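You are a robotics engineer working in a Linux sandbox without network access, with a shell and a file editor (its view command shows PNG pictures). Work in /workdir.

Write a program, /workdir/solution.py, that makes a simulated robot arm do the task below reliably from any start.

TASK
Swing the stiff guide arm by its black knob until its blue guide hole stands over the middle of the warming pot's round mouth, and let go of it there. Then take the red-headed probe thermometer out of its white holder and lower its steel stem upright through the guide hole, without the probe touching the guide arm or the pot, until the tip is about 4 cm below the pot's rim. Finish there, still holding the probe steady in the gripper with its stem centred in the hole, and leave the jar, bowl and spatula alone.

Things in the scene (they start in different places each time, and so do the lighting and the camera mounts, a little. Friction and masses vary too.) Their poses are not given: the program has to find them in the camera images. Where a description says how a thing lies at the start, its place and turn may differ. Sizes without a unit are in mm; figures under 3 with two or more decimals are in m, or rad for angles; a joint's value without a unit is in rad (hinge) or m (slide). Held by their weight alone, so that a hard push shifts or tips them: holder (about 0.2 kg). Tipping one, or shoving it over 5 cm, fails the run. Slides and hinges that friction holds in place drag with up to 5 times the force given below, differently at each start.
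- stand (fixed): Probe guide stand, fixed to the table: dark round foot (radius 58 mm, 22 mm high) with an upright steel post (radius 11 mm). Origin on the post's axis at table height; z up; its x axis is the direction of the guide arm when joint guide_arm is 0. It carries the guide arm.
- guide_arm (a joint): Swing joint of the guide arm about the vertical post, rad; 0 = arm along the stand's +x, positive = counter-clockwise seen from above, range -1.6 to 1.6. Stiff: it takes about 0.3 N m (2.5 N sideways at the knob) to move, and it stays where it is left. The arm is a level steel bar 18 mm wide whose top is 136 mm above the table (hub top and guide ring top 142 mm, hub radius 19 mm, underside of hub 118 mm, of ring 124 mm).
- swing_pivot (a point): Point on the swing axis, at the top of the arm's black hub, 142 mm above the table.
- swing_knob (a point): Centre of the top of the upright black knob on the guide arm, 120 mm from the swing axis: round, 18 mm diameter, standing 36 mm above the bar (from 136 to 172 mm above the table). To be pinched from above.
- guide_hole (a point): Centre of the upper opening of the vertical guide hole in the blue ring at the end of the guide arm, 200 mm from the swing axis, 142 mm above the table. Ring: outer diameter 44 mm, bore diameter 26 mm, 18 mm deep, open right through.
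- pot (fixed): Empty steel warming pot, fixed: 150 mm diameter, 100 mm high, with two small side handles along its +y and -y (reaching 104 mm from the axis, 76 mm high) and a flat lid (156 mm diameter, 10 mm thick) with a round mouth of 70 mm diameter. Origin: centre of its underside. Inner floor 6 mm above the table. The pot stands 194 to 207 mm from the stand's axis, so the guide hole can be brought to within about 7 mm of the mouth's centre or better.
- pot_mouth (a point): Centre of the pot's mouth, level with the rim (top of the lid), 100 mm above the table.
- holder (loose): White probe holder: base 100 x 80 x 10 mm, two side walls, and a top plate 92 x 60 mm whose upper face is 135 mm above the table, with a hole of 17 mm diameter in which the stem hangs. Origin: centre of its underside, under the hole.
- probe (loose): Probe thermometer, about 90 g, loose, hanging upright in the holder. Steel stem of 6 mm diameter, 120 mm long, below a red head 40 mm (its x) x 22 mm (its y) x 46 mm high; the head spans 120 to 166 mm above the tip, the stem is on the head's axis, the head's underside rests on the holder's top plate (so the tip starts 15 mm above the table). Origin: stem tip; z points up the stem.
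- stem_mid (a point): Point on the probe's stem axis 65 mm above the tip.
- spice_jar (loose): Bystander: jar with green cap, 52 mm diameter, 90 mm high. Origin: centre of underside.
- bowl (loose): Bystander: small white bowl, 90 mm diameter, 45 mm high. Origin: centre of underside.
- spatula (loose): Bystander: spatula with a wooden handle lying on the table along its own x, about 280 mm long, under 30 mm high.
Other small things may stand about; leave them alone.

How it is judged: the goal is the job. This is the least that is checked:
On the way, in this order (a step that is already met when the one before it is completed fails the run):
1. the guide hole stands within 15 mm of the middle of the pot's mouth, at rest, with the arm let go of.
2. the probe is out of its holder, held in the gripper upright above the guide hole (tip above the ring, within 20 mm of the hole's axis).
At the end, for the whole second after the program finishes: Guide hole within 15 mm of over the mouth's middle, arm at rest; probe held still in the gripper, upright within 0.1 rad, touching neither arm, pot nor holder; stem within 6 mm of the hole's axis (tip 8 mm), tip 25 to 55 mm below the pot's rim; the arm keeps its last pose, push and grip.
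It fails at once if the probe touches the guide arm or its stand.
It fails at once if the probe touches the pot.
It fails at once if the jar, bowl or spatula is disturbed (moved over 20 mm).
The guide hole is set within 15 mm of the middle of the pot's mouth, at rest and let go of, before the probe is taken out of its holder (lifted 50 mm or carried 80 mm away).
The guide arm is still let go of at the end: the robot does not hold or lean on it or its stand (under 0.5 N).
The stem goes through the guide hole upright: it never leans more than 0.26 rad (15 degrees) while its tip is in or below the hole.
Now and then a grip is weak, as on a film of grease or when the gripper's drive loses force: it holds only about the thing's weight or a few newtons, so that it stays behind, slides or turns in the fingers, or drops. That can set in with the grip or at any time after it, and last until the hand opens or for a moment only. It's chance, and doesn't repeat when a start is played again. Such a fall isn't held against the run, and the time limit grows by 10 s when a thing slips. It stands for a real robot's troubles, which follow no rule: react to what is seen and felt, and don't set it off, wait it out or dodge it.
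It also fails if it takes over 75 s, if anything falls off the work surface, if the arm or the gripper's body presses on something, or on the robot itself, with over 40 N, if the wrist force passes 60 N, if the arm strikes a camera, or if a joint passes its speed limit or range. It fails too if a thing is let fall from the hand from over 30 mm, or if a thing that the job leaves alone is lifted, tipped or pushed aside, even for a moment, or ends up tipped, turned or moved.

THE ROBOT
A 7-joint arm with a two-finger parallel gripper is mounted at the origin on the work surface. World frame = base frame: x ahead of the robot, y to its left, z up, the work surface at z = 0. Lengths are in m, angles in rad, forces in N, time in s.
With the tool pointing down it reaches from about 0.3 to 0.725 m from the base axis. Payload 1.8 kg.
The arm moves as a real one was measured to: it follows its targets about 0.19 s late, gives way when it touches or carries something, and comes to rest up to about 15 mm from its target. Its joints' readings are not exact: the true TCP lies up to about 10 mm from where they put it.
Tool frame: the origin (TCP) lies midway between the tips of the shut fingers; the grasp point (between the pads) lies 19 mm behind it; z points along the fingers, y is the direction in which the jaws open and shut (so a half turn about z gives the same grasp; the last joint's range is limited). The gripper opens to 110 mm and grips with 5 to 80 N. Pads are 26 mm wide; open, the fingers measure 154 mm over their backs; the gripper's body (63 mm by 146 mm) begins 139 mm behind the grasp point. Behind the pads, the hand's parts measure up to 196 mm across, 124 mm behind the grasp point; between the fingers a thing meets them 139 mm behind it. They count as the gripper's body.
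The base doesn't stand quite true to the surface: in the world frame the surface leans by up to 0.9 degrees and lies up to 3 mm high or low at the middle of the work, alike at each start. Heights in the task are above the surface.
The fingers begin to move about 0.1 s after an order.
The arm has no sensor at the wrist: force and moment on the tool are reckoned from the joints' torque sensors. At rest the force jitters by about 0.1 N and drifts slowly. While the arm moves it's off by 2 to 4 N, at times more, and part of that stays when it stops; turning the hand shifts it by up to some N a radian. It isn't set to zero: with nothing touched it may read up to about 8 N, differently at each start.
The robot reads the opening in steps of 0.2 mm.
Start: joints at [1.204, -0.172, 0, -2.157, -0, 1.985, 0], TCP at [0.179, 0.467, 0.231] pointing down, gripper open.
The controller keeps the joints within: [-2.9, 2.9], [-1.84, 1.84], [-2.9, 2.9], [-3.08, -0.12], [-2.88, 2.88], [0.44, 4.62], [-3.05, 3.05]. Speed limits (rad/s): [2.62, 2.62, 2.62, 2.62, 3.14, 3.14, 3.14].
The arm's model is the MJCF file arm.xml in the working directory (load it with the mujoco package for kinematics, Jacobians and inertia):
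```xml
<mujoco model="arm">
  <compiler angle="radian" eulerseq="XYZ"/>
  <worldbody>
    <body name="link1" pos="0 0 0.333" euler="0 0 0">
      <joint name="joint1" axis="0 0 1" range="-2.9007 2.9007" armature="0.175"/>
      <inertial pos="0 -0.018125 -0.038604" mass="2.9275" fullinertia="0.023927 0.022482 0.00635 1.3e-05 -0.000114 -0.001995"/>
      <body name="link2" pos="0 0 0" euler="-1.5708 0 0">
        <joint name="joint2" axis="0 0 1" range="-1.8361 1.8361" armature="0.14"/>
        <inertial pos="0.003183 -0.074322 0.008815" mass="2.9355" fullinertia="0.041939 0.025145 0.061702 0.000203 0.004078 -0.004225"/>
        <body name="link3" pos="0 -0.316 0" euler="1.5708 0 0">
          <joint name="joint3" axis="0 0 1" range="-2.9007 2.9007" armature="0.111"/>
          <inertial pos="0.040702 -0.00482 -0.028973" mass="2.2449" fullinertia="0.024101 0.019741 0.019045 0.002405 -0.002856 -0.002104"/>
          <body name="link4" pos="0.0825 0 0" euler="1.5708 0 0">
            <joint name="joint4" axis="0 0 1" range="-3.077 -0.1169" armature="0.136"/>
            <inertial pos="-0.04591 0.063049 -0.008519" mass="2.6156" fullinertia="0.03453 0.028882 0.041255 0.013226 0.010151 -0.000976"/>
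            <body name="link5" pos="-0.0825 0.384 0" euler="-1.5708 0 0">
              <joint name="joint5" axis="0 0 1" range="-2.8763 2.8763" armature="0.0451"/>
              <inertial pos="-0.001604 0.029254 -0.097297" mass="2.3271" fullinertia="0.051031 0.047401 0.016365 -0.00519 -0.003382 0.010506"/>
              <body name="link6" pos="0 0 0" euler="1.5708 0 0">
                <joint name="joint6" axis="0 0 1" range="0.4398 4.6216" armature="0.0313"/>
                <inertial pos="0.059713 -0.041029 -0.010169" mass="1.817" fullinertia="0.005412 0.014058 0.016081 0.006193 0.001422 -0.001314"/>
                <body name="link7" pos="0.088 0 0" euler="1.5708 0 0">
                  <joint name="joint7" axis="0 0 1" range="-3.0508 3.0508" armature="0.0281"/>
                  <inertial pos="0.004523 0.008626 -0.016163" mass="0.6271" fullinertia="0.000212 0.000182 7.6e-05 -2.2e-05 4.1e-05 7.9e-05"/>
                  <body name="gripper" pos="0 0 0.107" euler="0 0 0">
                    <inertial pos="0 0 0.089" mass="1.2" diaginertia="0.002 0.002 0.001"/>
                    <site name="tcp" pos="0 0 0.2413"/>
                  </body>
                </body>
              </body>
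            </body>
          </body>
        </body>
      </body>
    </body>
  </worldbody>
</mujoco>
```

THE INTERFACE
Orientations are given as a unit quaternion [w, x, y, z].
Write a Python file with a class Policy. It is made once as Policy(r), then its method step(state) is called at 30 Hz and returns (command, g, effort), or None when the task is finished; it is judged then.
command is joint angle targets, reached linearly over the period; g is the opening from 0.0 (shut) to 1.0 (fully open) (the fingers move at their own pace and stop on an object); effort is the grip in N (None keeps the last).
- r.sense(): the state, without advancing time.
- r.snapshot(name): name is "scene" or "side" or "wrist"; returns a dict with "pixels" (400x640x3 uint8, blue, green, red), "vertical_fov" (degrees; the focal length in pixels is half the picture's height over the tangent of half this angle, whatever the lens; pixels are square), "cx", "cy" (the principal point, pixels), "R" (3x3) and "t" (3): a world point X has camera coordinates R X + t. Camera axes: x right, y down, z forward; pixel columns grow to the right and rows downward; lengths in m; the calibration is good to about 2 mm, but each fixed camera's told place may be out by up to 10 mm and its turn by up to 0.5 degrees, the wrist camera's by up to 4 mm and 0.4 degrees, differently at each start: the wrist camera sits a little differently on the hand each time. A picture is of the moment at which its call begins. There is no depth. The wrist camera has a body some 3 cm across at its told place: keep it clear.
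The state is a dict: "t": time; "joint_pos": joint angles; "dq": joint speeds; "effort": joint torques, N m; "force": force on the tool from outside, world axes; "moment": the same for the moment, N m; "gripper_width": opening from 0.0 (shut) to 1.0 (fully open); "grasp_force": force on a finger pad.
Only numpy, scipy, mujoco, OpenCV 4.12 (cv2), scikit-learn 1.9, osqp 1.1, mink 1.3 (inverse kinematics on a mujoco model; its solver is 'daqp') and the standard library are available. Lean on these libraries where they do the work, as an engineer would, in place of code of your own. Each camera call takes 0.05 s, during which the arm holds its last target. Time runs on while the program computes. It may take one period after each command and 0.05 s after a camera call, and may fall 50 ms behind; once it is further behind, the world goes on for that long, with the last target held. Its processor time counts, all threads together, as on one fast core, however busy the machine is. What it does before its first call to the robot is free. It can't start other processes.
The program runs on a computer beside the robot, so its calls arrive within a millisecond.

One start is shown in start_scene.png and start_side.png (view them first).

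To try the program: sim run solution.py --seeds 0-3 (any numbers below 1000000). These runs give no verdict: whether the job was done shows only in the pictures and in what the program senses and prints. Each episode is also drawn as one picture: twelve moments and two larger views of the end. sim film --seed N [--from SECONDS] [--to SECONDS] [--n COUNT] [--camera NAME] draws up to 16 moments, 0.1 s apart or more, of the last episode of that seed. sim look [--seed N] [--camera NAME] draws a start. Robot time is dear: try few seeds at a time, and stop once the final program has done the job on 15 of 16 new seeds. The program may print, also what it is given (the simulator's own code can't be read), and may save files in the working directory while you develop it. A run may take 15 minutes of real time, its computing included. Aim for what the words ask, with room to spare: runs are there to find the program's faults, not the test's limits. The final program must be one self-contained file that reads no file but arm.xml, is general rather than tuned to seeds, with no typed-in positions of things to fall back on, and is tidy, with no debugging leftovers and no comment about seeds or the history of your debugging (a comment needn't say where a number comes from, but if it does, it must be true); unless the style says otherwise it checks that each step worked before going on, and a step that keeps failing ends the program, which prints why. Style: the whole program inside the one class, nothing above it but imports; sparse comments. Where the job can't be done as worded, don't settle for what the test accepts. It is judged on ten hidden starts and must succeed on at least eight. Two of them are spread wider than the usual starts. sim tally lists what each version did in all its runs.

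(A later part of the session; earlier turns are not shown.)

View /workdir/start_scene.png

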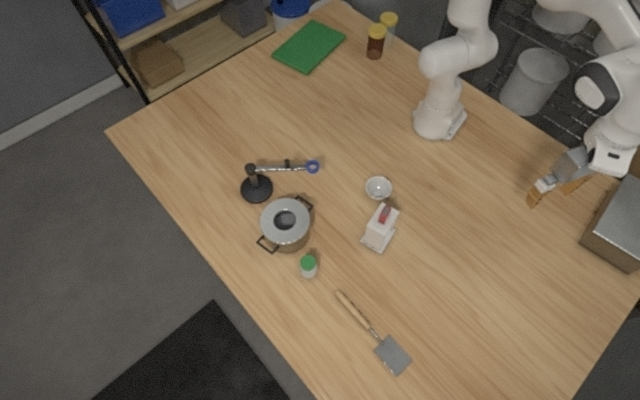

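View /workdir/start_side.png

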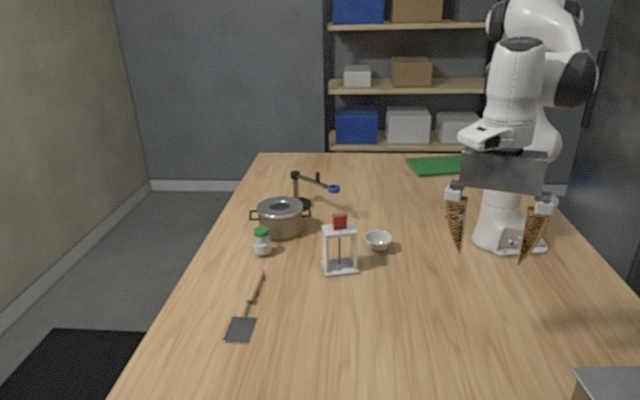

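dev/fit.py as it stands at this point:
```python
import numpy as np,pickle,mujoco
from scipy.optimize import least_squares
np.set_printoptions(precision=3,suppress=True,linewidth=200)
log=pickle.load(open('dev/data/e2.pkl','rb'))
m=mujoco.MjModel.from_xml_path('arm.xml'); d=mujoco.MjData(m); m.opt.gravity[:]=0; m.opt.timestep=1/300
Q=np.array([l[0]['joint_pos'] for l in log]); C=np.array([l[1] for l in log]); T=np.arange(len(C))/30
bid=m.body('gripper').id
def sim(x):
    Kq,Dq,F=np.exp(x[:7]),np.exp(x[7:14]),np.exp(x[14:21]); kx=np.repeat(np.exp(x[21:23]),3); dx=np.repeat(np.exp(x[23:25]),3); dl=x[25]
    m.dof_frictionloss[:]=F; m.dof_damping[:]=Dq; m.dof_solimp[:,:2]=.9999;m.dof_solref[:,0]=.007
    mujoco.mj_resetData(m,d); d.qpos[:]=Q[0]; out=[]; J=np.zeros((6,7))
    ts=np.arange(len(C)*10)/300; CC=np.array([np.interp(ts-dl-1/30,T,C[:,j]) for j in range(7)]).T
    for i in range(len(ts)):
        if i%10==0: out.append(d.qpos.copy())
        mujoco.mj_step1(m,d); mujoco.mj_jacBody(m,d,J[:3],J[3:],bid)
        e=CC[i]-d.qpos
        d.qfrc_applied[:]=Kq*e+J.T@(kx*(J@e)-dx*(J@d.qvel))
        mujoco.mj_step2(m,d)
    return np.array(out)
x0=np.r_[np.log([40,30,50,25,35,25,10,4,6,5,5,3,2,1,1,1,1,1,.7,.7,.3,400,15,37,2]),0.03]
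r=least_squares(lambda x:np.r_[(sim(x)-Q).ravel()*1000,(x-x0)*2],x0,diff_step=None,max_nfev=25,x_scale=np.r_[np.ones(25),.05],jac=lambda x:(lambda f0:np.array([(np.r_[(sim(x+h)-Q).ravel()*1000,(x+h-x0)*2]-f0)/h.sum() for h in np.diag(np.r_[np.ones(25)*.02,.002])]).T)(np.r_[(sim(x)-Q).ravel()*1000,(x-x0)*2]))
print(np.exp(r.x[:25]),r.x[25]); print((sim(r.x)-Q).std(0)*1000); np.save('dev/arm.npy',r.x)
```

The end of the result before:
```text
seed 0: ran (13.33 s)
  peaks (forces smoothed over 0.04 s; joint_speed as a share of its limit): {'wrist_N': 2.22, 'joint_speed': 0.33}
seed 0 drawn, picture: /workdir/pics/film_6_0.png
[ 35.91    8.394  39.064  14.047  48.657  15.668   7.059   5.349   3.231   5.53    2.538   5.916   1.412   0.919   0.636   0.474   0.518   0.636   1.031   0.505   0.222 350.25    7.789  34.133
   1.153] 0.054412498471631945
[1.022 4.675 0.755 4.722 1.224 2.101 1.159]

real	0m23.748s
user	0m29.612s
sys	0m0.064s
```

```bash
cd /workdir; cat > dev/fit.py <<'E'
import numpy as np,pickle,mujoco
from scipy.optimize import least_squares
np.set_printoptions(precision=3,suppress=True,linewidth=200)
log=pickle.load(open('dev/data/e2.pkl','rb'))
m=mujoco.MjModel.from_xml_path('arm.xml'); d=mujoco.MjData(m); m.opt.gravity[:]=0; m.opt.timestep=1/300
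Q=np.array([l[0]['joint_pos'] for l in log]); C=np.array([l[1] for l in log]); T=np.array([l[0]['t'] for l in log]); print(T[:5],np.diff(T).max(), T[-1])
T=np.arange(len(C))/30
bid=m.body('gripper').id
def sim(x):
    Kq,Dq,F=np.exp(x[:7]),np.exp(x[7:14]),np.exp(x[14:21]); kx=np.repeat(np.exp(x[21:23]),3); dx=np.repeat(np.exp(x[23:25]),3); dl=x[25]*.1
    m.dof_frictionloss[:]=F; m.dof_damping[:]=Dq; m.dof_solimp[:,:2]=.9999;m.dof_solref[:,0]=.007
    mujoco.mj_resetData(m,d); d.qpos[:]=Q[0]; out=[]; J=np.zeros((6,7))
    ts=np.arange(len(C)*10)/300; CC=np.array([np.interp(ts-dl-1/30,T,C[:,j]) for j in range(7)]).T
    for i in range(len(ts)):
        if i%10==0: out.append(d.qpos.copy())
        mujoco.mj_step1(m,d); mujoco.mj_jacBody(m,d,J[:3],J[3:],bid)
        e=CC[i]-d.qpos
        d.qfrc_applied[:]=Kq*e+J.T@(kx*(J@e)-dx*(J@d.qvel))+x[26:33]+x[33]*J[2]*5
        mujoco.mj_step2(m,d)
    return np.array(out)[30:]
x0=np.r_[np.log([40,30,50,25,35,25,10,4,6,5,5,3,2,1,.6,.6,.6,.6,.7,.5,.3,400,15,37,2]),0.3,np.zeros(8)]
f=lambda x:np.r_[(sim(x)-Q[30:]).ravel()*1000,(x-x0)*4]
def jac(x):
    f0=f(x); return np.array([(f(x+h)-f0)/.02 for h in np.eye(len(x))*.02]).T
r=least_squares(f,x0,jac=jac,max_nfev=25)
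print(np.exp(r.x[:25]),r.x[25:]); print((sim(r.x)-Q[30:]).std(0)*1000); np.save('dev/arm.npy',r.x)
print(((sim(r.x)-Q[30:])*1000)[::12].round(1))
E
time python dev/fit.py
```

```text
[0.    0.033 0.067 0.1   0.133] 0.03340000000000032 12.0
[ 41.521  29.79   49.52   25.93   37.758  25.881   9.814   5.846   7.841   6.081   5.777   4.242   2.065   1.216   0.747   1.077   0.637   0.854   0.891   0.789   0.328 404.056  13.931  35.987
   1.856] [ 0.67  -0.163  0.928 -0.082  0.278 -0.109  0.192 -0.046  0.089]
[0.354 0.332 0.287 0.313 0.153 0.27  0.331]
[[ 1.   1.7  1.1  0.9 -0.   0.5  0.7]
 [ 0.9 -0.   0.4 -0.2 -0.3  0.4  0.2]
 [-0.3 -0.4  0.1 -0.7  0.1  0.3 -0.1]
 [ 0.1  0.2  0.2  0.5 -0.1 -0.   0.2]
 [-0.7 -0.  -0.3  0.4 -0.1 -0.2 -0.4]
 [-0.1  0.1 -0.1  0.1 -0.3  0.5 -0.1]
 [-0.6 -0.1 -0.3  0.7  0.  -0.7 -0.4]
 [-0.2 -0.4 -0.2  0.  -0.   0.2  0.1]
 [ 0.1  0.2  0.2  0.  -0.  -0.1 -0.1]
 [ 0.  -0.6 -0.   0.3 -0.1 -0.3  0.2]
 [ 0.5  0.  -0.  -0.1  0.1 -0.   0.1]
 [ 0.  -0.   0.1 -0.1  0.1  0.1  0.2]
 [ 0.2  0.2 -0.1 -0.2  0.1  0.2 -0.1]
 [-0.1  0.2 -0.1 -0.1  0.1  0.1 -0.2]
 [-0.   0.6 -0.4 -0.2 -0.2  0.4  0. ]
 [-0.4  0.  -0.  -0.3 -0.2 -0.1 -0.4]
 [-0.2 -0.  -0.3 -0.3 -0.1 -0.  -0.6]
 [ 0.1 -0.   0.1 -0.2  0.2 -0.1 -0.1]
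 [ 0.1 -0.1  0.2 -0.4  0.1  0.3 -0. ]
 [ 0.5 -0.2  0.1  0.   0.3  0.1 -0.2]
 [ 0.2 -0.4  0.3 -0.3  0.   0.1  0.2]
 [ 0.   0.1  0.1  0.5  0.1  0.1  0.5]
 [ 0.2 -0.5  0.1 -0.1 -0.1 -0.4 -0. ]
 [ 0.1  0.1 -0.5 -0.1 -0.2 -0.3  0.5]
 [-0.4 -0.7 -0.  -0.1 -0.2 -0.3  0.1]
 [-0.3  0.2 -0.3  0.1 -0.1 -0.3  0.3]
 [ 0.1  0.1 -0.2  0.6  0.1 -0.2  0.2]
 [-0.2  0.7 -0.2  0.4  0.1 -0.  -0.4]]

real	0m11.345s
user	0m13.750s
sys	0m0.036s
```

```bash
cd /workdir; cat > dev/ctl.py <<'E'
import numpy as np,mujoco,mink,itertools,collections
np.set_printoptions(precision=1,suppress=True,linewidth=200)
x=np.load('dev/arm.npy')
class Arm:
    def __init__(s,q,fs=1):
        s.m=m=mujoco.MjModel.from_xml_path('arm.xml'); s.d=mujoco.MjData(m); m.opt.gravity[:]=0; m.opt.timestep=1/300
        m.dof_frictionloss[:]=np.exp(x[14:21])*fs; m.dof_damping[:]=np.exp(x[7:14]); m.dof_solimp[:,:2]=.9999;m.dof_solref[:,0]=.007
        s.d.qpos[:]=q; s.buf=collections.deque([q.copy()]*20); s.last=q.copy(); s.F=np.zeros(3)
    def step(s,q):
        m,d=s.m,s.d; J=np.zeros((6,7)); Jt=np.zeros((3,7)); kx=np.repeat(np.exp(x[21:23]),3); dx=np.repeat(np.exp(x[23:25]),3)
        for i in range(10):
            s.buf.append(s.last+(q-s.last)*i/10); c=s.buf.popleft()
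            mujoco.mj_step1(m,d); mujoco.mj_jacBody(m,d,J[:3],J[3:],8); mujoco.mj_jacSite(m,d,Jt,None,0); e=c-d.qpos
            d.qfrc_applied[:]=np.exp(x[:7])*e+J.T@(kx*(J@e)-dx*(J@d.qvel))+x[26:33]+x[33]*J[2]*5+Jt.T@s.F
            mujoco.mj_step2(m,d)
        s.last=q.copy(); return d.qpos.copy()
m=mujoco.MjModel.from_xml_path('arm.xml'); d=mujoco.MjData(m)
def fk(q):
    d.qpos[:]=q; mujoco.mj_kinematics(m,d); return d.site_xpos[0].copy(), d.site_xmat[0].reshape(3,3).copy()
q0=np.array([1.204, -0.172, 0, -2.157, -0, 1.985, 0])
cfg=mink.Configuration(m,q0); task=mink.FrameTask('tcp','site',1.0,0.5); post=mink.PostureTask(m,cost=np.array([0,0,.02,0,0,0,0])); post.set_target(np.zeros(7))
ref=[];marks=[]; p=np.r_[fk(q0)[0],1.204]
for tg,T in [([.5,-.1,.38,0],2.2),([.5,-.15,.22,1.5],1.5),([.503,-.152,.22,1.5],.3),([.503,-.152,.15,1.5],1),([.5,.2,.3,0],2),([.5,.2,.14,0],1.3),([.5,.2,.31,0],1.6),([.6,-.05,.31,0],1.6),([.597,-.048,.31,0],.3),([.597,-.048,.19,0],2)]:
    n=int(T*30); a=len(ref)
    for i in range(1,n+25):
        u=min(i/n,1); u=u**3*(10-15*u+6*u*u); P=p+(np.array(tg)-p)*u; c,s_=np.cos(P[3]),np.sin(P[3])
        task.set_target(mink.SE3.from_rotation_and_translation(mink.SO3.from_matrix(np.array([[c,s_,0],[s_,-c,0],[0,0,-1]])),P[:3]))
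        for _ in range(2): cfg.integrate_inplace(mink.solve_ik(cfg,[task,post],1.0,'daqp',damping=1e-6),1.0)
        ref.append(cfg.q.copy())
    p=np.array(tg); marks.append((a,a+n+12,len(ref)-1))
KQ=np.array([41,30,50,26,37,26,10.]);DQ=np.array([5.8,7.8,6.1,5.8,4.2,2.1,1.2]);FR=np.array([.75,1.08,.64,.85,.89,.79,.33])
def run(kp,ki,fe,e0,v0,fs=1,show=False):
    A=Arm(q0,fs); q=q0.copy(); h=collections.deque([q0]*5,5); I=np.zeros(7); E=[]; J=np.zeros((6,7)); M=np.zeros((7,7)); V=[]
    for r in ref:
        h.append(r); v=(h[-1]-h[-2])*30; a=(h[-1]-2*h[-2]+h[-3])*900
        d.qpos[:]=r; mujoco.mj_forward(m,d); mujoco.mj_jacBody(m,d,J[:3],J[3:],8); mujoco.mj_fullM(m,d,M) if False else None
        Ma=np.zeros(7); mujoco.mj_mulM(m,d,Ma,a)
        K=np.diag(KQ)+J.T@(np.repeat([400,14],3)[:,None]*J); D=np.diag(DQ)+J.T@(np.repeat([36,1.9],3)[:,None]*J)
        e=h[-4]-q
        I+=ki*(K@e)/30+fe*FR*np.clip(e/e0,-1,1)/30
        c=r+kp*e+np.linalg.solve(K,D@v+Ma+FR*np.tanh(v/v0)+I)
        p1,R1=fk(q);p2,R2=fk(h[-4]); E.append(np.r_[p1-p2,(p1+R1[:,2]*.13-p2-R2[:,2]*.13)]*1000)
        q=A.step(c)
    E=np.array(E); n=np.linalg.norm(E[:,3:5],axis=1)
    if show:
        for a,b,c in marks: print(n[a:b].max().round(1),E[b],E[c])
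    return np.mean([n[a:b].max() for a,b,c in marks[1:]]),np.mean([n[b] for a,b,c in marks]),np.mean([n[c] for a,b,c in marks])
if __name__=='__main__':
    res=[]
    for P in itertools.product([0,.5,1],[1,2.5,4],[0,1.5,3],[.002],[.003,.01]):
        res.append((run(*P),P))
    res.sort(key=lambda r:r[0][0]*.5+r[0][1]+r[0][2])
    for r in res[:12]: print(np.round(r[0],2).tolist(),r[1])
    run(*res[0][1],show=True); print(run(*res[0][1],fs=.7),run(*res[0][1],fs=1.3))
E
time python dev/ctl.py
```

```text
[0.85, 0.39, 0.39] (0.5, 1, 0, 0.002, 0.003)
[0.92, 0.44, 0.42] (1, 1, 0, 0.002, 0.003)
[0.95, 0.44, 0.46] (0, 1, 0, 0.002, 0.003)
[1.17, 0.49, 0.48] (0.5, 1, 0, 0.002, 0.01)
[1.25, 0.52, 0.49] (1, 1, 0, 0.002, 0.01)
[1.21, 0.53, 0.53] (0.5, 2.5, 0, 0.002, 0.003)
[1.21, 0.57, 0.57] (0, 1, 0, 0.002, 0.01)
[1.41, 0.59, 0.57] (0.5, 2.5, 0, 0.002, 0.01)
[1.33, 0.72, 0.57] (1, 2.5, 0, 0.002, 0.003)
[1.7, 0.81, 0.55] (1, 2.5, 0, 0.002, 0.01)
[1.8, 0.72, 0.7] (0, 2.5, 0, 0.002, 0.01)
[1.58, 0.78, 0.77] (0, 2.5, 0, 0.002, 0.003)
4.5 [-0.1  0.5  0.  -0.2  0.5  0. ] [-0.1  0.5  0.  -0.2  0.5  0. ]
0.6 [-0.2 -0.1  0.4 -0.1 -0.2  0.4] [-0.2 -0.1  0.4 -0.1 -0.2  0.4]
0.5 [ 0.4 -0.2 -0.2  0.4 -0.2 -0.2] [ 0.4 -0.2 -0.2  0.4 -0.2 -0.2]
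0.7 [ 0.1 -0.1  0.   0.1 -0.1  0. ] [ 0.1 -0.1  0.   0.1 -0.1  0. ]
0.8 [-0.3 -0.5  0.1 -0.3 -0.5  0.1] [-0.3 -0.5  0.1 -0.3 -0.5  0.1]
0.6 [ 0.1 -0.3  0.3  0.2 -0.3  0.3] [ 0.1 -0.3  0.3  0.2 -0.3  0.3]
0.6 [ 0.1 -0.3 -0.2  0.  -0.3 -0.2] [ 0.1 -0.3 -0.2  0.  -0.3 -0.2]
2.3 [-0.2  0.3  0.3 -0.2  0.3  0.3] [-0.2  0.3  0.3 -0.2  0.3  0.3]
0.8 [-0.8  0.  -0.1 -0.8  0.  -0.1] [-0.8  0.  -0.1 -0.8  0.  -0.1]
0.8 [ 0.1 -0.1  0.1  0.1 -0.1  0.1] [ 0.1 -0.1  0.1  0.1 -0.1  0.1]
(np.float64(3.1166091698023246), np.float64(0.760409762535396), np.float64(0.8215079967356049)) (np.float64(2.850291831082253), np.float64(1.1092466086285353), np.float64(1.1074452314402927))

real	0m10.687s
user	0m11.251s
sys	0m0.028s
```

```bash
cd /workdir; python - <<'E'
import cv2,numpy as np,pickle,glob
F=sorted(glob.glob('dev/data/e1_*')); S=[pickle.load(open(f,'rb'))[0] for f in F]
def crop(im,u,v,h,s): return cv2.resize(im[v-h:v+h,u-h:u+h],(s,s),interpolation=cv2.INTER_CUBIC)
r1=[crop(S[i][6]['pixels'],u,v,h,400) for i,(u,v,h) in enumerate([(165,190,70),(180,110,70),(180,250,70),(90,120,70)])]
r2=[crop(S[i][5]['pixels'],u,v,h,400) for i,(u,v,h) in enumerate([(230,160,70),(380,260,70),(280,230,70),(290,260,70)])]
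r3=[crop(S[i][1]['pixels'],320,220,80,400) for i in range(4)]
cv2.imwrite('dev/m.png',np.vstack([np.hstack(r) for r in (r1,r2,r3)]))
E
```

View /workdir/dev/m.png

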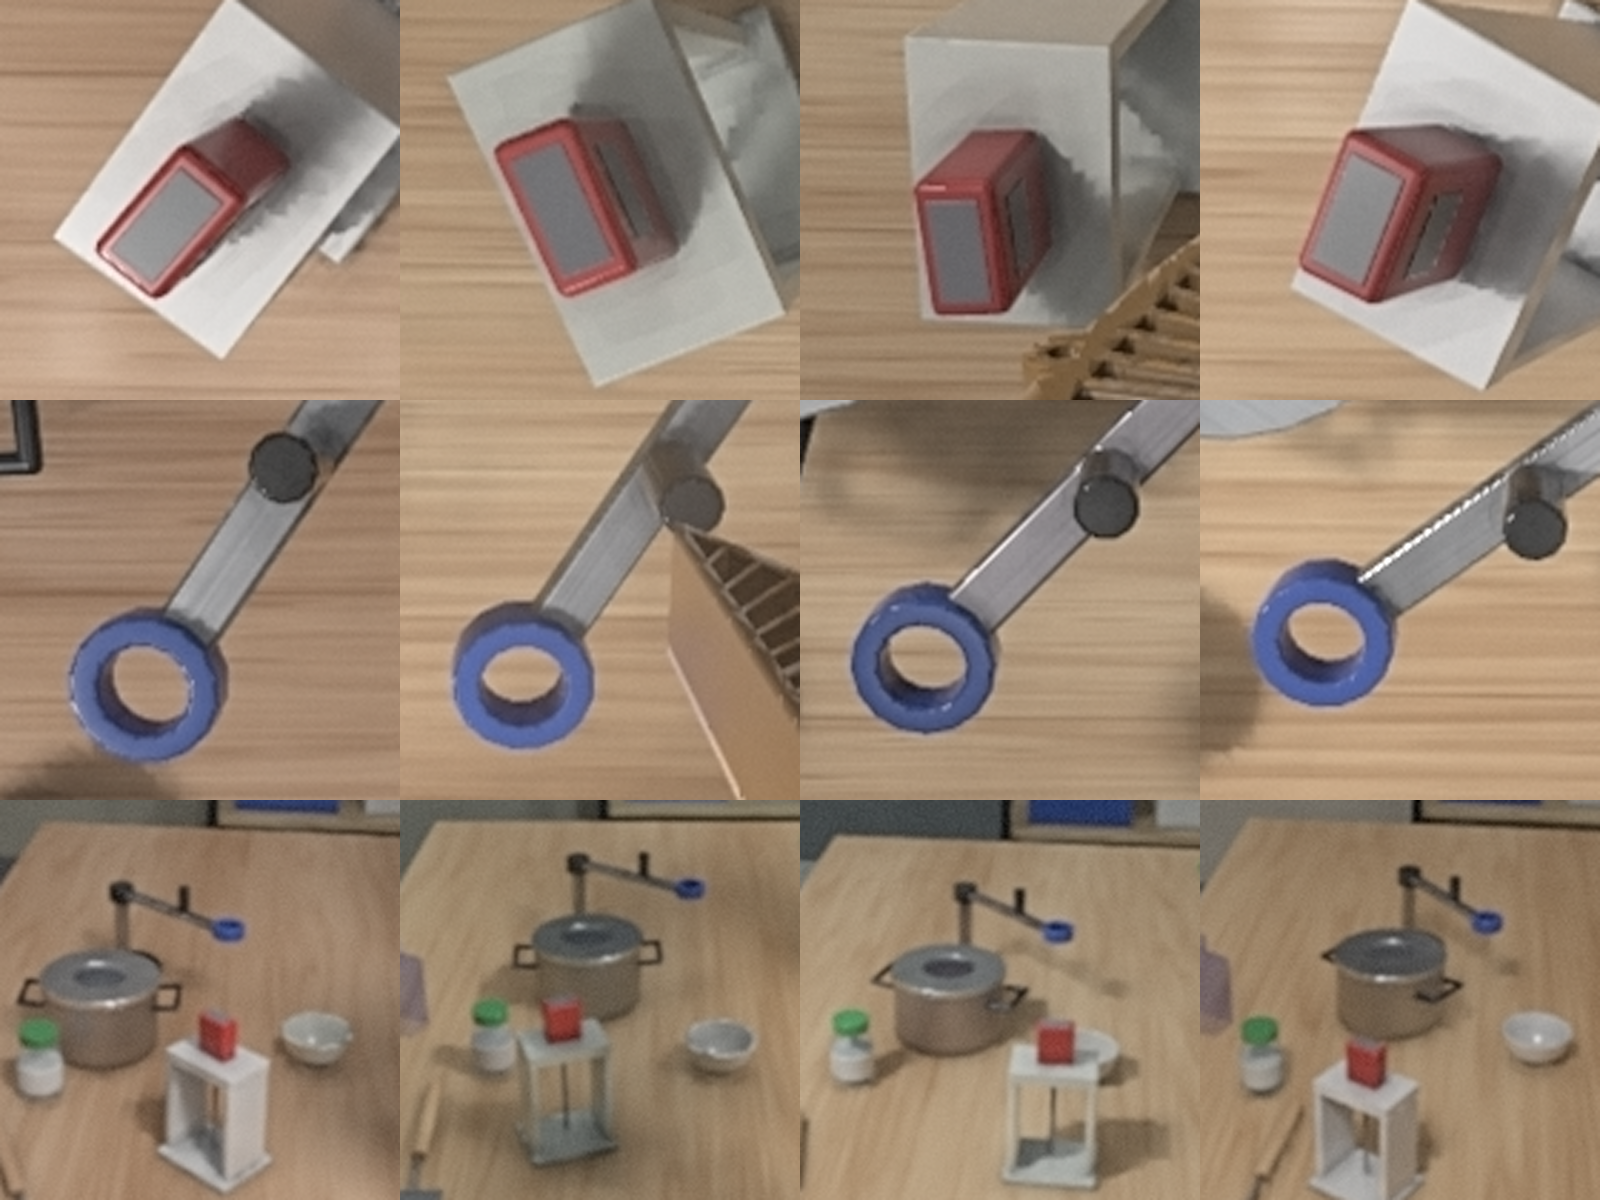

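```bash
cd /workdir; cat > dev/vis.py <<'E'
import cv2, numpy as np
from scipy.optimize import least_squares
from scipy.spatial.transform import Rotation
class V:
    ANY, BLUE, RED, DARK = range(4)
    def __init__(self):
        c, b = self.circle, self.box
        self.ring = np.vstack([c(0, .022, .142, .124, self.BLUE, 40), c(0, -.013, .142, .124, self.BLUE, 28)])
        self.guide = np.vstack([self.ring, c(-.08, .009, .172, .172, self.ANY, 20), c(-.2, .019, .142, .142, self.ANY, 32),
            c(-.2, .058, .022, .0, self.DARK, 48),
            *[self.line((-.175, y, .136), (-.03, y, .136), (0, np.sign(y), 0), .0, self.ANY, 16) for y in (-.009, .009)]])
        self.pot = np.vstack([c(0, .078, .1, .1, self.ANY, 64), c(0, .035, .1, .1, self.DARK, 48)])
        self.head = np.vstack([b(.020, .011, .165, .121, self.RED, 10), b(-.0150, -.007, .1662, .1662, self.RED, 10)])
    def circle(self, x, radius, top, bottom, kind, n):
        a = np.linspace(0, 2*np.pi, n, endpoint=False); c, s, o = np.cos(a), np.sin(a), np.zeros(n)
        k = np.sign(radius); r = abs(radius)
        return np.c_[x + r*c, r*s, o+top, k*c, k*s, o, -s, c, o, o+top-bottom, o+kind]
    def line(self, a, b, normal, drop, kind, n):
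        t = np.subtract(b, a)
        return np.c_[np.linspace(a, b, n), np.tile([*normal, *t/np.linalg.norm(t), drop, kind], (n, 1))]
    def box(self, hx, hy, top, bottom, kind, n):
        k = np.sign(hx); hx, hy = abs(hx), abs(hy); rows = []
        for s in (-1, 1):
            rows.append(self.line((-.8*hx, s*hy, top), (.8*hx, s*hy, top), (0, s*k, 0), top-bottom, kind, n))
            rows.append(self.line((s*hx, -.7*hy, top), (s*hx, .7*hy, top), (s*k, 0, 0), top-bottom, kind, n))
        return np.vstack(rows)
    def prep(self, shot):
        b, g, r = cv2.split(cv2.GaussianBlur(shot['pixels'].astype(np.float32), (0, 0), .8))
        total = b+g+r+60
        layers = cv2.merge([np.log(total)*.35, (r-b)/total, (b-np.maximum(r, g)*.5-r*.5)/total, np.minimum(r-g, r-2*g+b)/total])
        f = 200/np.tan(np.radians(shot['vertical_fov'])/2)
        K = np.array([[f, 0, shot['cx']], [0, f, shot['cy']], [0, 0, 1]])
        R, t = np.array(shot['R']), np.array(shot['t'])
        return dict(layers=layers, P=K@np.c_[R, t], eye=-R.T@t, seen=np.ones((400, 640), np.uint8))
    def project(self, view, X):
        h = X@view['P'][:, :3].T+view['P'][:, 3]
        return h[..., :2]/h[..., 2:]
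    def place(self, view, outline, pose):
        R = Rotation.from_euler('ZYX', pose[3:]).as_matrix()
        p, n, t = outline[:, :3]@R.T+pose[:3], outline[:, 3:6]@R.T, outline[:, 6:9]@R.T
        facing = np.sum((view['eye']-p)*n, 1) > 0
        return p-np.outer(facing*outline[:, 9], R[:, 2]), n, t
    def normals(self, view, p, n, t):
        uv = self.project(view, p)
        d = (self.project(view, p+1e-3*t)-uv)[:, ::-1]*(1, -1)
        d *= np.sign(np.sum(d*(self.project(view, p+1e-3*n)-uv), 1))[:, None]
        return uv, d/(np.linalg.norm(d, axis=1, keepdims=True)+1e-9)
    def strength(self, view, uv, normal, kind):
        def sample(img, at, mode):
            return cv2.remap(img, at.astype(np.float32), None, mode)
        d = sample(view['layers'], uv-normal, cv2.INTER_LINEAR)-sample(view['layers'], uv+normal, cv2.INTER_LINEAR)
        seen = sample(view['seen'], uv-normal, cv2.INTER_NEAREST)*sample(view['seen'], uv+normal, cv2.INTER_NEAREST)
        return seen*np.choose(kind.astype(int), [abs(d[..., 0])+abs(d[..., 1]), d[..., 2], d[..., 3], -d[..., 0]]), seen
    def search(self, view, outline, pose, reach, step, turns=(0,)):
        g = np.arange(-reach, reach+step/2, step)
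        shifts = np.stack(np.meshgrid(g, g, [0]), -1).reshape(-1, 1, 3)
        best = (-1, None)
        for turn in turns:
            trial = pose+[0, 0, 0, turn, 0, 0]
            p, n, t = self.place(view, outline, trial)
            normal = self.normals(view, p, n, t)[1]
            score = np.clip(self.strength(view, self.project(view, p+shifts), 1.5*normal, outline[:, 10])[0], -.1, .1).mean(1)
            if score.max() > best[0]:
                best = (score.max(), trial+np.r_[shifts[score.argmax(), 0], 0, 0, 0])
        return best[1]
    def fit(self, view, outline, pose, sigma, reaches=(6, 3, 2)):
        sigma = np.array(sigma); free = np.eye(6)[sigma > 0]*sigma
        x = np.zeros(len(free))
        for reach in reaches:
            uv, normal = self.normals(view, *self.place(view, outline, pose+x@free))
            s = np.arange(-reach, reach+.1, .25)
            e, seen = self.strength(view, uv[:, None]+s[:, None]*normal[:, None], normal[:, None], outline[:, 10:])
            k = e.argmax(1); seen = seen.all(1)
            good = seen & (k > 0) & (k < len(s)-1) & (e.max(1) > .012)
            if good.sum() < 8:
                return pose, 0.
            target, normal = (uv+s[k, None]*normal)[good], normal[good]
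            def residual(x):
                miss = np.sum((self.project(view, self.place(view, outline[good], pose+x@free)[0])-target)*normal, 1)
                return np.r_[miss/np.sqrt(1+abs(miss)/.5)*2, x]
            result = least_squares(residual, x, loss='soft_l1', max_nfev=8, xtol=1e-3)
            x = result.x
        self.dbg=(target,result.fun[:good.sum()],good)
        return pose+x@free, np.sum(abs(result.fun[:good.sum()]) < 1.3)/max(seen.sum(), len(outline)/3)
    def spot(self, views, layer, z, floor):
        res = .005; gx, gy = np.meshgrid(np.arange(.2, .85, res), np.arange(-.6, .6, res))
        X = np.dstack([gx, gy, np.full_like(gx, z)]); maps = []
        for view in views:
            m = cv2.remap(np.clip(view['layers'][..., layer]-floor, 0, .15), self.project(view, X).astype(np.float32), None, cv2.INTER_LINEAR)
            maps.append(np.maximum(cv2.GaussianBlur(m, (0, 0), 2.5)-cv2.GaussianBlur(m, (0, 0), 8), 0))
        score = maps[0]*(cv2.dilate(maps[1], np.ones((15, 11)))+.003)
        self.score=score
        return X.reshape(-1, 3)[score.argmax(), :2], score.max()
E
cat > dev/t1.py <<'E'
import sys; sys.path.insert(0,'dev')
from vis import *
import pickle,glob,time
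np.set_printoptions(precision=4,suppress=True,linewidth=200)
v=V(); rows=[]
def draw(im,view,o,pose,col=(0,255,0),S=2):
    for u in v.project(view,v.place(view,o,pose)[0]): cv2.circle(im,tuple(int(a) for a in (u+.5)*S),1,col,-1)
for f in sorted(glob.glob('dev/data/e1_*')):
    sh=pickle.load(open(f,'rb'))[0]; W=[v.prep(s) for s in sh]; t0=time.time()
    ring,a=v.spot(W[:2],2,.135,0.0); head,b=v.spot(W[:2],3,.16,.04)
    g=v.search(W[0],v.guide,np.r_[ring,0,0,0,0],.008,.004,np.arange(0,6.28,.04))
    piv=g[:2]-.2*np.array([np.cos(g[3]),np.sin(g[3])])
    p=v.search(W[0],v.pot[::2],np.r_[piv,0,0,0,0],.22,.005)
    print(ring,a,head,b,g,p,np.linalg.norm(p[:2]-piv),time.time()-t0)
    ims=[cv2.resize(sh[i]['pixels'],None,fx=2,fy=2) for i in (0,5,6)]
    draw(ims[0],W[0],v.guide,g);draw(ims[0],W[0],v.pot,p)
    for i in (4,5):
        t0=time.time()
        g2,q=v.fit(W[i],v.guide,v.search(W[i],v.guide,g,.03,.003,np.arange(-.09,.1,.03)),[.01,.01,.01,.1,0,0]); 
        p2,q2=v.fit(W[i],v.pot,v.search(W[i],v.pot,p,.03,.003),[.01,.01,.01,0,0,0])
        r2,q3=v.fit(W[i],v.ring,g2,[.01,.01,.01,0,0,0])
        piv=g2[:2]-.2*np.array([np.cos(g2[3]),np.sin(g2[3])])
        print('  ',g2[:4],round(q,2),p2[:3],round(q2,2),r2[:3],round(q3,2),np.linalg.norm(p2[:2]-piv).round(4),round(time.time()-t0,2))
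    draw(ims[1],W[5],v.guide,g2);draw(ims[1],W[5],v.pot,p2)
    h,q=v.fit(W[6],v.head,v.search(W[6],v.head,np.r_[head,.015,0,0,0],.036,.003,np.arange(-1.57,1.57,.12)),[.01,.01,.01,.2,0,0]); print('   head',h,q)
    draw(ims[2],W[6],v.head,h)
    rows.append(np.hstack([ims[0][200:700,350:850],ims[1][:500,200:1100] if len(rows)==0 else ims[1][150:650,200:1100],ims[2][100:600,50:550]]))
cv2.imwrite('dev/m.png',np.vstack(rows))
E
python dev/t1.py
```

View /workdir/dev/m.png

```text
[ 0.515 -0.06 ] 0.0017274322 [0.515 0.27 ] 0.0024831106 [ 0.515 -0.06   0.     2.52   0.     0.   ] [0.6726 0.0285 0.     0.     0.     0.    ] 0.20506096654409914 0.11578154563903809
   [ 0.5281 -0.067  -0.003   2.4964] 0.67 [ 0.6894  0.0165 -0.0016] 0.98 [ 0.5273 -0.0648 -0.0173] 0.84 0.2038 0.08
   [ 0.5265 -0.0636 -0.0038  2.504 ] 0.53 [ 0.688   0.0221 -0.0043] 0.94 [ 0.5198 -0.0555 -0.026 ] 0.65 0.2048 0.07
   head [ 0.5236  0.2624  0.0152 -0.7412  0.      0.    ] 0.5625
[ 0.45  -0.175] 0.0013210737 [0.595 0.255] 0.0027271595 [ 0.446 -0.171  0.     2.6    0.     0.   ] [ 0.5874 -0.0791  0.      0.      0.      0.    ] 0.1972941965694889 0.09546256065368652
   [ 0.4392 -0.1848  0.0055  2.5752] 0.54 [ 0.5829 -0.0979 -0.0004] 0.9 [ 0.4319 -0.1889 -0.0226] 0.65 0.1958 0.07
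   [ 0.4396 -0.1828  0.0032  2.577 ] 0.42 [ 0.5824 -0.0939 -0.0003] 0.77 [ 0.4347 -0.1835 -0.0066] 0.54 0.1976 0.08
   head [0.5855 0.2488 0.0135 0.3703 0.     0.    ] 0.8875
[ 0.475 -0.09 ] 0.001917491 [0.48  0.265] 0.0034662231 [ 0.475 -0.086  0.     2.36   0.     0.   ] [ 0.617  -0.0269  0.      0.      0.      0.    ] 0.20000000000000037 0.0910787582397461
   [ 0.4735 -0.0989  0.0112  2.3602] 0.68 [ 0.6193 -0.046   0.0013] 0.95 [ 0.4693 -0.0984 -0.0216] 0.76 0.1938 0.07
   [ 0.4746 -0.0979  0.004   2.3641] 0.52 [ 0.6189 -0.0421 -0.0003] 0.81 [ 0.4643 -0.0934 -0.0198] 0.56 0.1962 0.08
   head [0.4669 0.2604 0.0094 0.0584 0.     0.    ] 0.9125
[ 0.455 -0.08 ] 0.002003657 [0.575 0.33 ] 0.0027581442 [ 0.451 -0.08   0.     2.24   0.     0.   ] [ 0.5801 -0.0419  0.      0.      0.      0.    ] 0.19506409203131198 0.08558535575866699
   [ 0.4535 -0.1076  0.0044  2.1985] 0.59 [ 0.5842 -0.0708 -0.0033] 0.99 [ 0.4453 -0.1067 -0.0314] 0.69 0.1991 0.07
   [ 0.453  -0.1042  0.0031  2.2045] 0.41 [ 0.5831 -0.0662 -0.0029] 0.83 [ 0.4397 -0.0997 -0.0259] 0.56 0.1996 0.07
   head [ 0.575   0.3189  0.0065 -0.4793  0.      0.    ] 0.8625
```

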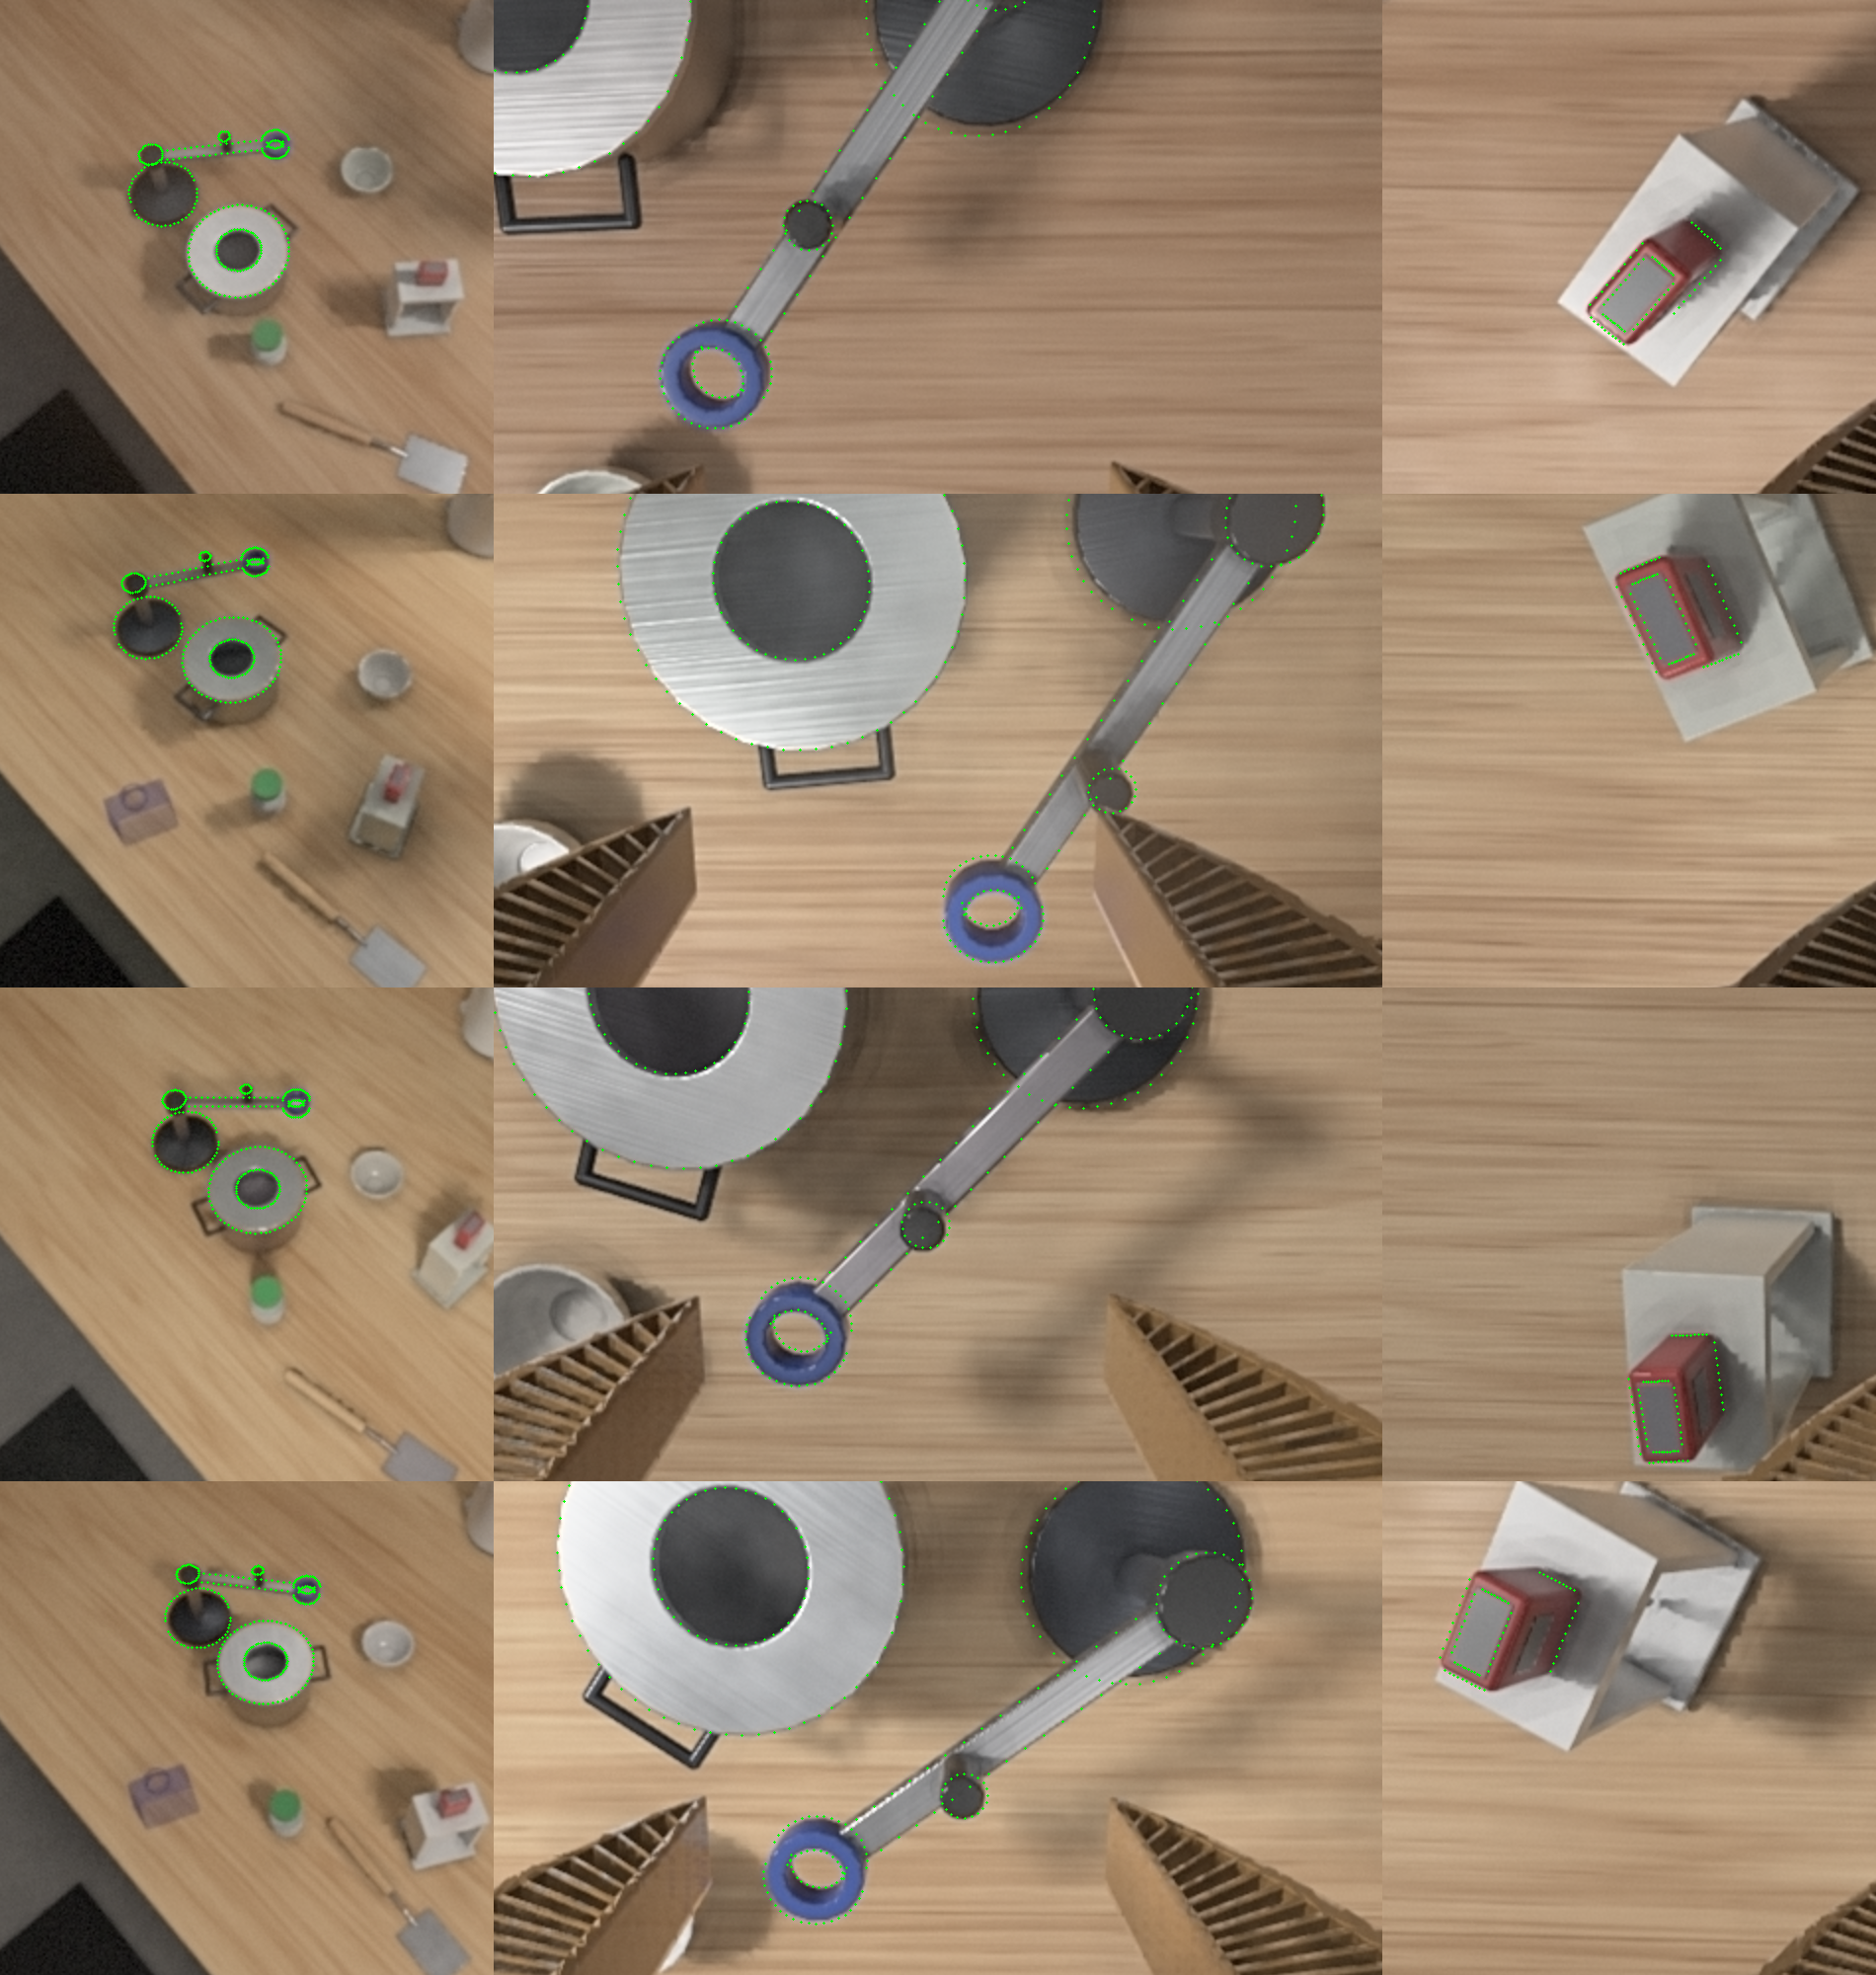

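```bash
cd /workdir; cat > dev/e3.py <<'E'
import sys; sys.path.insert(0,'dev')
import numpy as np, mujoco, pickle, time, mink, collections
from vis import V
class Policy(V):
    def __init__(s, r):
        V.__init__(s); s.r=r
        s.m=mujoco.MjModel.from_xml_path('arm.xml'); s.d=mujoco.MjData(s.m)
        s.cfg=mink.Configuration(s.m)
        s.task=mink.FrameTask('tcp','site',1.0,0.5); s.post=mink.PostureTask(s.m,cost=np.array([0,0,.02,0,0,0,0]))
        s.post.set_target(np.zeros(7))
        s.st=r.sense(); q=np.array(s.st['joint_pos']); s.cfg.update(q); s.h=collections.deque([q]*4,4); s.I=np.zeros(7)
        p,R=s.fk(q); s.P=np.r_[p,np.arctan2(R[1,0],R[0,0])]
        s.log=[]; s.shots=[]; s.g=1.0
        s.gen=s.run()
    def fk(s,q):
        s.d.qpos[:]=q; mujoco.mj_kinematics(s.m,s.d); return s.d.site_xpos[0].copy(), s.d.site_xmat[0].reshape(3,3).copy()
    def ik(s,P):
        c,n=np.cos(P[3]),np.sin(P[3]); R=np.array([[c,n,0],[n,-c,0],[0,0,-1]])
        s.task.set_target(mink.SE3.from_rotation_and_translation(mink.SO3.from_matrix(R),P[:3]))
        for i in range(2):
            s.cfg.integrate_inplace(mink.solve_ik(s.cfg,[s.task,s.post],1.0,'daqp',damping=1e-6),1.0)
        return s.cfg.q.copy()
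    def move(s,P,T):
        P0=s.P.copy(); n=int(T*30)
        for i in range(1,n+1):
            u=i/n; u=u**3*(10-15*u+6*u*u); s.P=P0+(np.array(P)-P0)*u; yield
    def wait(s,T):
        for i in range(int(T*30)): yield
    def shot(s,n):
        st=s.r.sense(); c=s.r.snapshot(n); c['name']=n; c['st']=st; s.shots.append(c); return c
    def run(s):
        W=[s.prep(s.shot(n)) for n in ('scene','side')]
        ring,a=s.spot(W,2,.135,0.0)
        g=s.search(W[0],s.guide,np.r_[ring,0,0,0,0],.008,.004,np.arange(0,6.28,.04))
        piv=g[:2]-.2*np.array([np.cos(g[3]),np.sin(g[3])])
        p=s.search(W[0],s.pot[::2],np.r_[piv,0,0,0,0],.22,.005); c=p[:2]
        print(c)
        for dx,dy,z,yaw,T in [(-.05,0,.32,0,2.4),(-.05,.13,.32,0,1),(-.05,-.13,.32,0,1.3),(-.05,0,.32,0,1),(-.05,0,.22,0,1),(-.05,0,.42,0,1.2),(-.05,0,.32,0,1),(0,0,.32,0,.8),(0,0,.32,-1.5,1.5),(0,0,.32,0,1.5),(0,0,.32,1.5,1.5),(0,0,.32,2.4,1.)]:
            yield from s.move([c[0]+dx,c[1]+dy,z,yaw],T); yield from s.wait(.4); s.shot('wrist'); print(((s.fk(s.st['joint_pos'])[0]-s.P[:3])*1000).round(1))
        pickle.dump((s.shots,s.log,g,p),open('dev/data/e3_%d.pkl'%(time.time()*1000),'wb'))
    def step(s,st):
        s.st=st
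        try: next(s.gen)
        except StopIteration: return None
        m,d,h=s.m,s.d,s.h; r=s.ik(s.P); h.append(r); v=(h[-1]-h[-2])*30; a=(h[-1]-2*h[-2]+h[-3])*900
        J=np.zeros((6,7)); d.qpos[:]=r; mujoco.mj_forward(m,d); mujoco.mj_jacBody(m,d,J[:3],J[3:],8); Ma=np.zeros(7); mujoco.mj_mulM(m,d,Ma,a)
        KQ=np.array([41,30,50,26,37,26,10.]);DQ=np.array([5.8,7.8,6.1,5.8,4.2,2.1,1.2]);FR=np.array([.75,1.08,.64,.85,.89,.79,.33])
        K=np.diag(KQ)+J.T@(np.repeat([400,14],3)[:,None]*J); D=np.diag(DQ)+J.T@(np.repeat([36,1.9],3)[:,None]*J)
        e=h[0]-st['joint_pos']; s.I+=1.5*K@e/30
        c=r+.7*e+np.linalg.solve(K,D@v+Ma+FR*np.tanh(v/.003)+s.I)
        s.log.append((st,c,h[0]))
        return c,s.g,20
E
sim run dev/e3.py --seeds 4-6 | grep -v drawn
cat > dev/t2.py <<'E'
import sys; sys.path.insert(0,'dev')
from vis import *
import pickle,glob,time
np.set_printoptions(precision=1,suppress=True,linewidth=200)
v=V()
for f in sorted(glob.glob('dev/data/e3_*')):
    sh,log,g,p=pickle.load(open(f,'rb')); print(f)
    for s in sh[2:]:
        W=v.prep(s); p2,q2=v.fit(W,v.pot,v.search(W,v.pot,p,.03,.003),[.01,.01,.01,0,0,0]); print(p2[:3]*1000,round(q2,2),v.project(W,p2[:3]+[0,0,.1]))
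E
python dev/t2.py
```

```text
seed 4: ran (22.09 s, 0.09 s of it while the program computed)
  peaks (forces smoothed over 0.04 s; joint_speed as a share of its limit): {'wrist_N': 2.02, 'joint_speed': 0.61}
  printed:
    [ 0.64947874 -0.13609264]
    [-0.7  0.4 -0.2]
    [-0.3 -1.5 -0.1]
    [-0.4  0.1  0.6]
    [-0.7 -1.4 -0.5]
    [ 0.3 -0.4  1. ]
    [ 0.7 -0.3 -0.8]
    [-0.2  0.   1.3]
    [ 0.8  0.1 -0.1]
    [ 0.5  0.1 -0.2]
    [-0.4  0.3  0.1]
    [-0.7  0.4 -0.1]
    [-0.8  0.1 -0.1]
seed 5: ran (22.09 s, 0.09 s of it while the program computed)
  peaks (forces smoothed over 0.04 s; joint_speed as a share of its limit): {'wrist_N': 2.04, 'joint_speed': 0.61}
  printed:
    [ 0.59248767 -0.13284283]
    [-0.4  0.3 -0.5]
    [-0.2 -1.5 -0.2]
    [-0.4  0.3  0.6]
    [-0.8 -1.2 -0.5]
    [ 0.5 -0.5  0.9]
    [ 0.5 -0.2 -0.5]
    [-0.2  0.   1.1]
    [ 0.8  0.2 -0.1]
    [0.8 0.2 0.1]
    [-0.2  0.4  0.2]
    [-0.6  0.  -0.1]
    [-0.7  0.  -0.1]
seed 6: ran (22.1 s, 0.1 s of it while the program computed)
  peaks (forces smoothed over 0.04 s; joint_speed as a share of its limit): {'wrist_N': 2.03, 'joint_speed': 0.61}
  printed:
    [0.67895851 0.01011785]
    [-0.6  0.   0. ]
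    [ 0.2 -1.3  0.1]
    [0.1 0.6 0.3]
    [-0.4 -1.2  0. ]
    [ 0.1 -0.2  1. ]
    [ 0.8  0.1 -0.9]
    [-0.3  0.1  1.3]
    [ 0.8  0.9 -0.1]
    [ 0.1  0.3 -0. ]
    [-0.6 -0.   0.1]
    [-0.7 -0.2 -0. ]
    [-0.5 -0.3 -0.1]
3 run
dev/data/e3_1799213312861.pkl
[ 659.5 -146.5   -1.6] 1.0 [323.3 118.9]
[ 661.5 -146.2    1. ] 0.94 [450.6 117.3]
[ 657.5 -145.9   -5.4] 0.9 [194.9 120.9]
[ 659.4 -146.5   -1.5] 1.0 [321.2 119. ]
[ 659.6 -143.7   -1.3] 0.85 [320.  126.7]
[ 659.3 -148.7   -2.1] 1.0 [323.5 115.8]
[ 659.4 -146.5   -1.6] 0.99 [322.6 120. ]
[ 658.9 -146.4   -2.1] 0.99 [322.6 170. ]
[ 659.6 -147.3   -1.5] 0.99 [303.8 166.9]
[ 658.9 -146.5   -1.7] 0.97 [322.9 168.6]
[ 658.2 -146.7   -1. ] 0.96 [322.7 188.1]
[ 658.2 -147.4   -0.6] 0.92 [311.  192.7]
dev/data/e3_1799213312863.pkl
[ 597.4 -140.4   -2.4] 0.98 [320.3 124.3]
[ 598.7 -139.7    2.7] 0.89 [447.5 123.3]
[ 595.5 -139.3   -6.4] 0.96 [192.4 125.7]
[ 597.4 -140.4   -2. ] 0.98 [318.6 124. ]
[ 597.4 -137.4   -1.3] 0.89 [316.  133.7]
[ 597.4 -143.    -3.3] 0.98 [321.5 119.6]
[ 597.4 -140.4   -2.1] 0.96 [319.8 125. ]
[ 596.8 -140.    -2.4] 0.92 [319.7 174.7]
[ 593.4 -141.9   -2.6] 0.98 [313.  169.3]
[ 596.8 -140.    -2.7] 0.91 [319.9 173.6]
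[ 594.9 -136.2   -0.2] 0.93 [316.  181.6]
[ 592.3 -136.7   -0.8] 0.98 [310.3 181.6]
dev/data/e3_1799213312871.pkl
[678.2  -5.3   3.7] 0.95 [327.8 130.3]
[679.4  -4.9   5.9] 0.92 [456.3 129.9]
[676.5  -5.3   2.1] 0.93 [199.6 132.4]
[678.1  -5.4   3.7] 0.98 [326.6 130.7]
[677.7  -3.    4. ] 0.73 [327.5 141.8]
[678.4  -7.3   2.8] 0.99 [327.6 124.8]
[678.1  -5.4   3.4] 0.99 [328.  131.1]
[677.1  -5.4   2.9] 0.97 [328.5 181.6]
[678.1  -4.    3.9] 0.96 [314.1 165.6]
[677.2  -5.4   3.2] 0.99 [327.4 179.9]
[678.6  -6.    4.1] 0.92 [314.4 194.2]
[679.2  -5.4   5.1] 0.96 [302.4 189.9]
```

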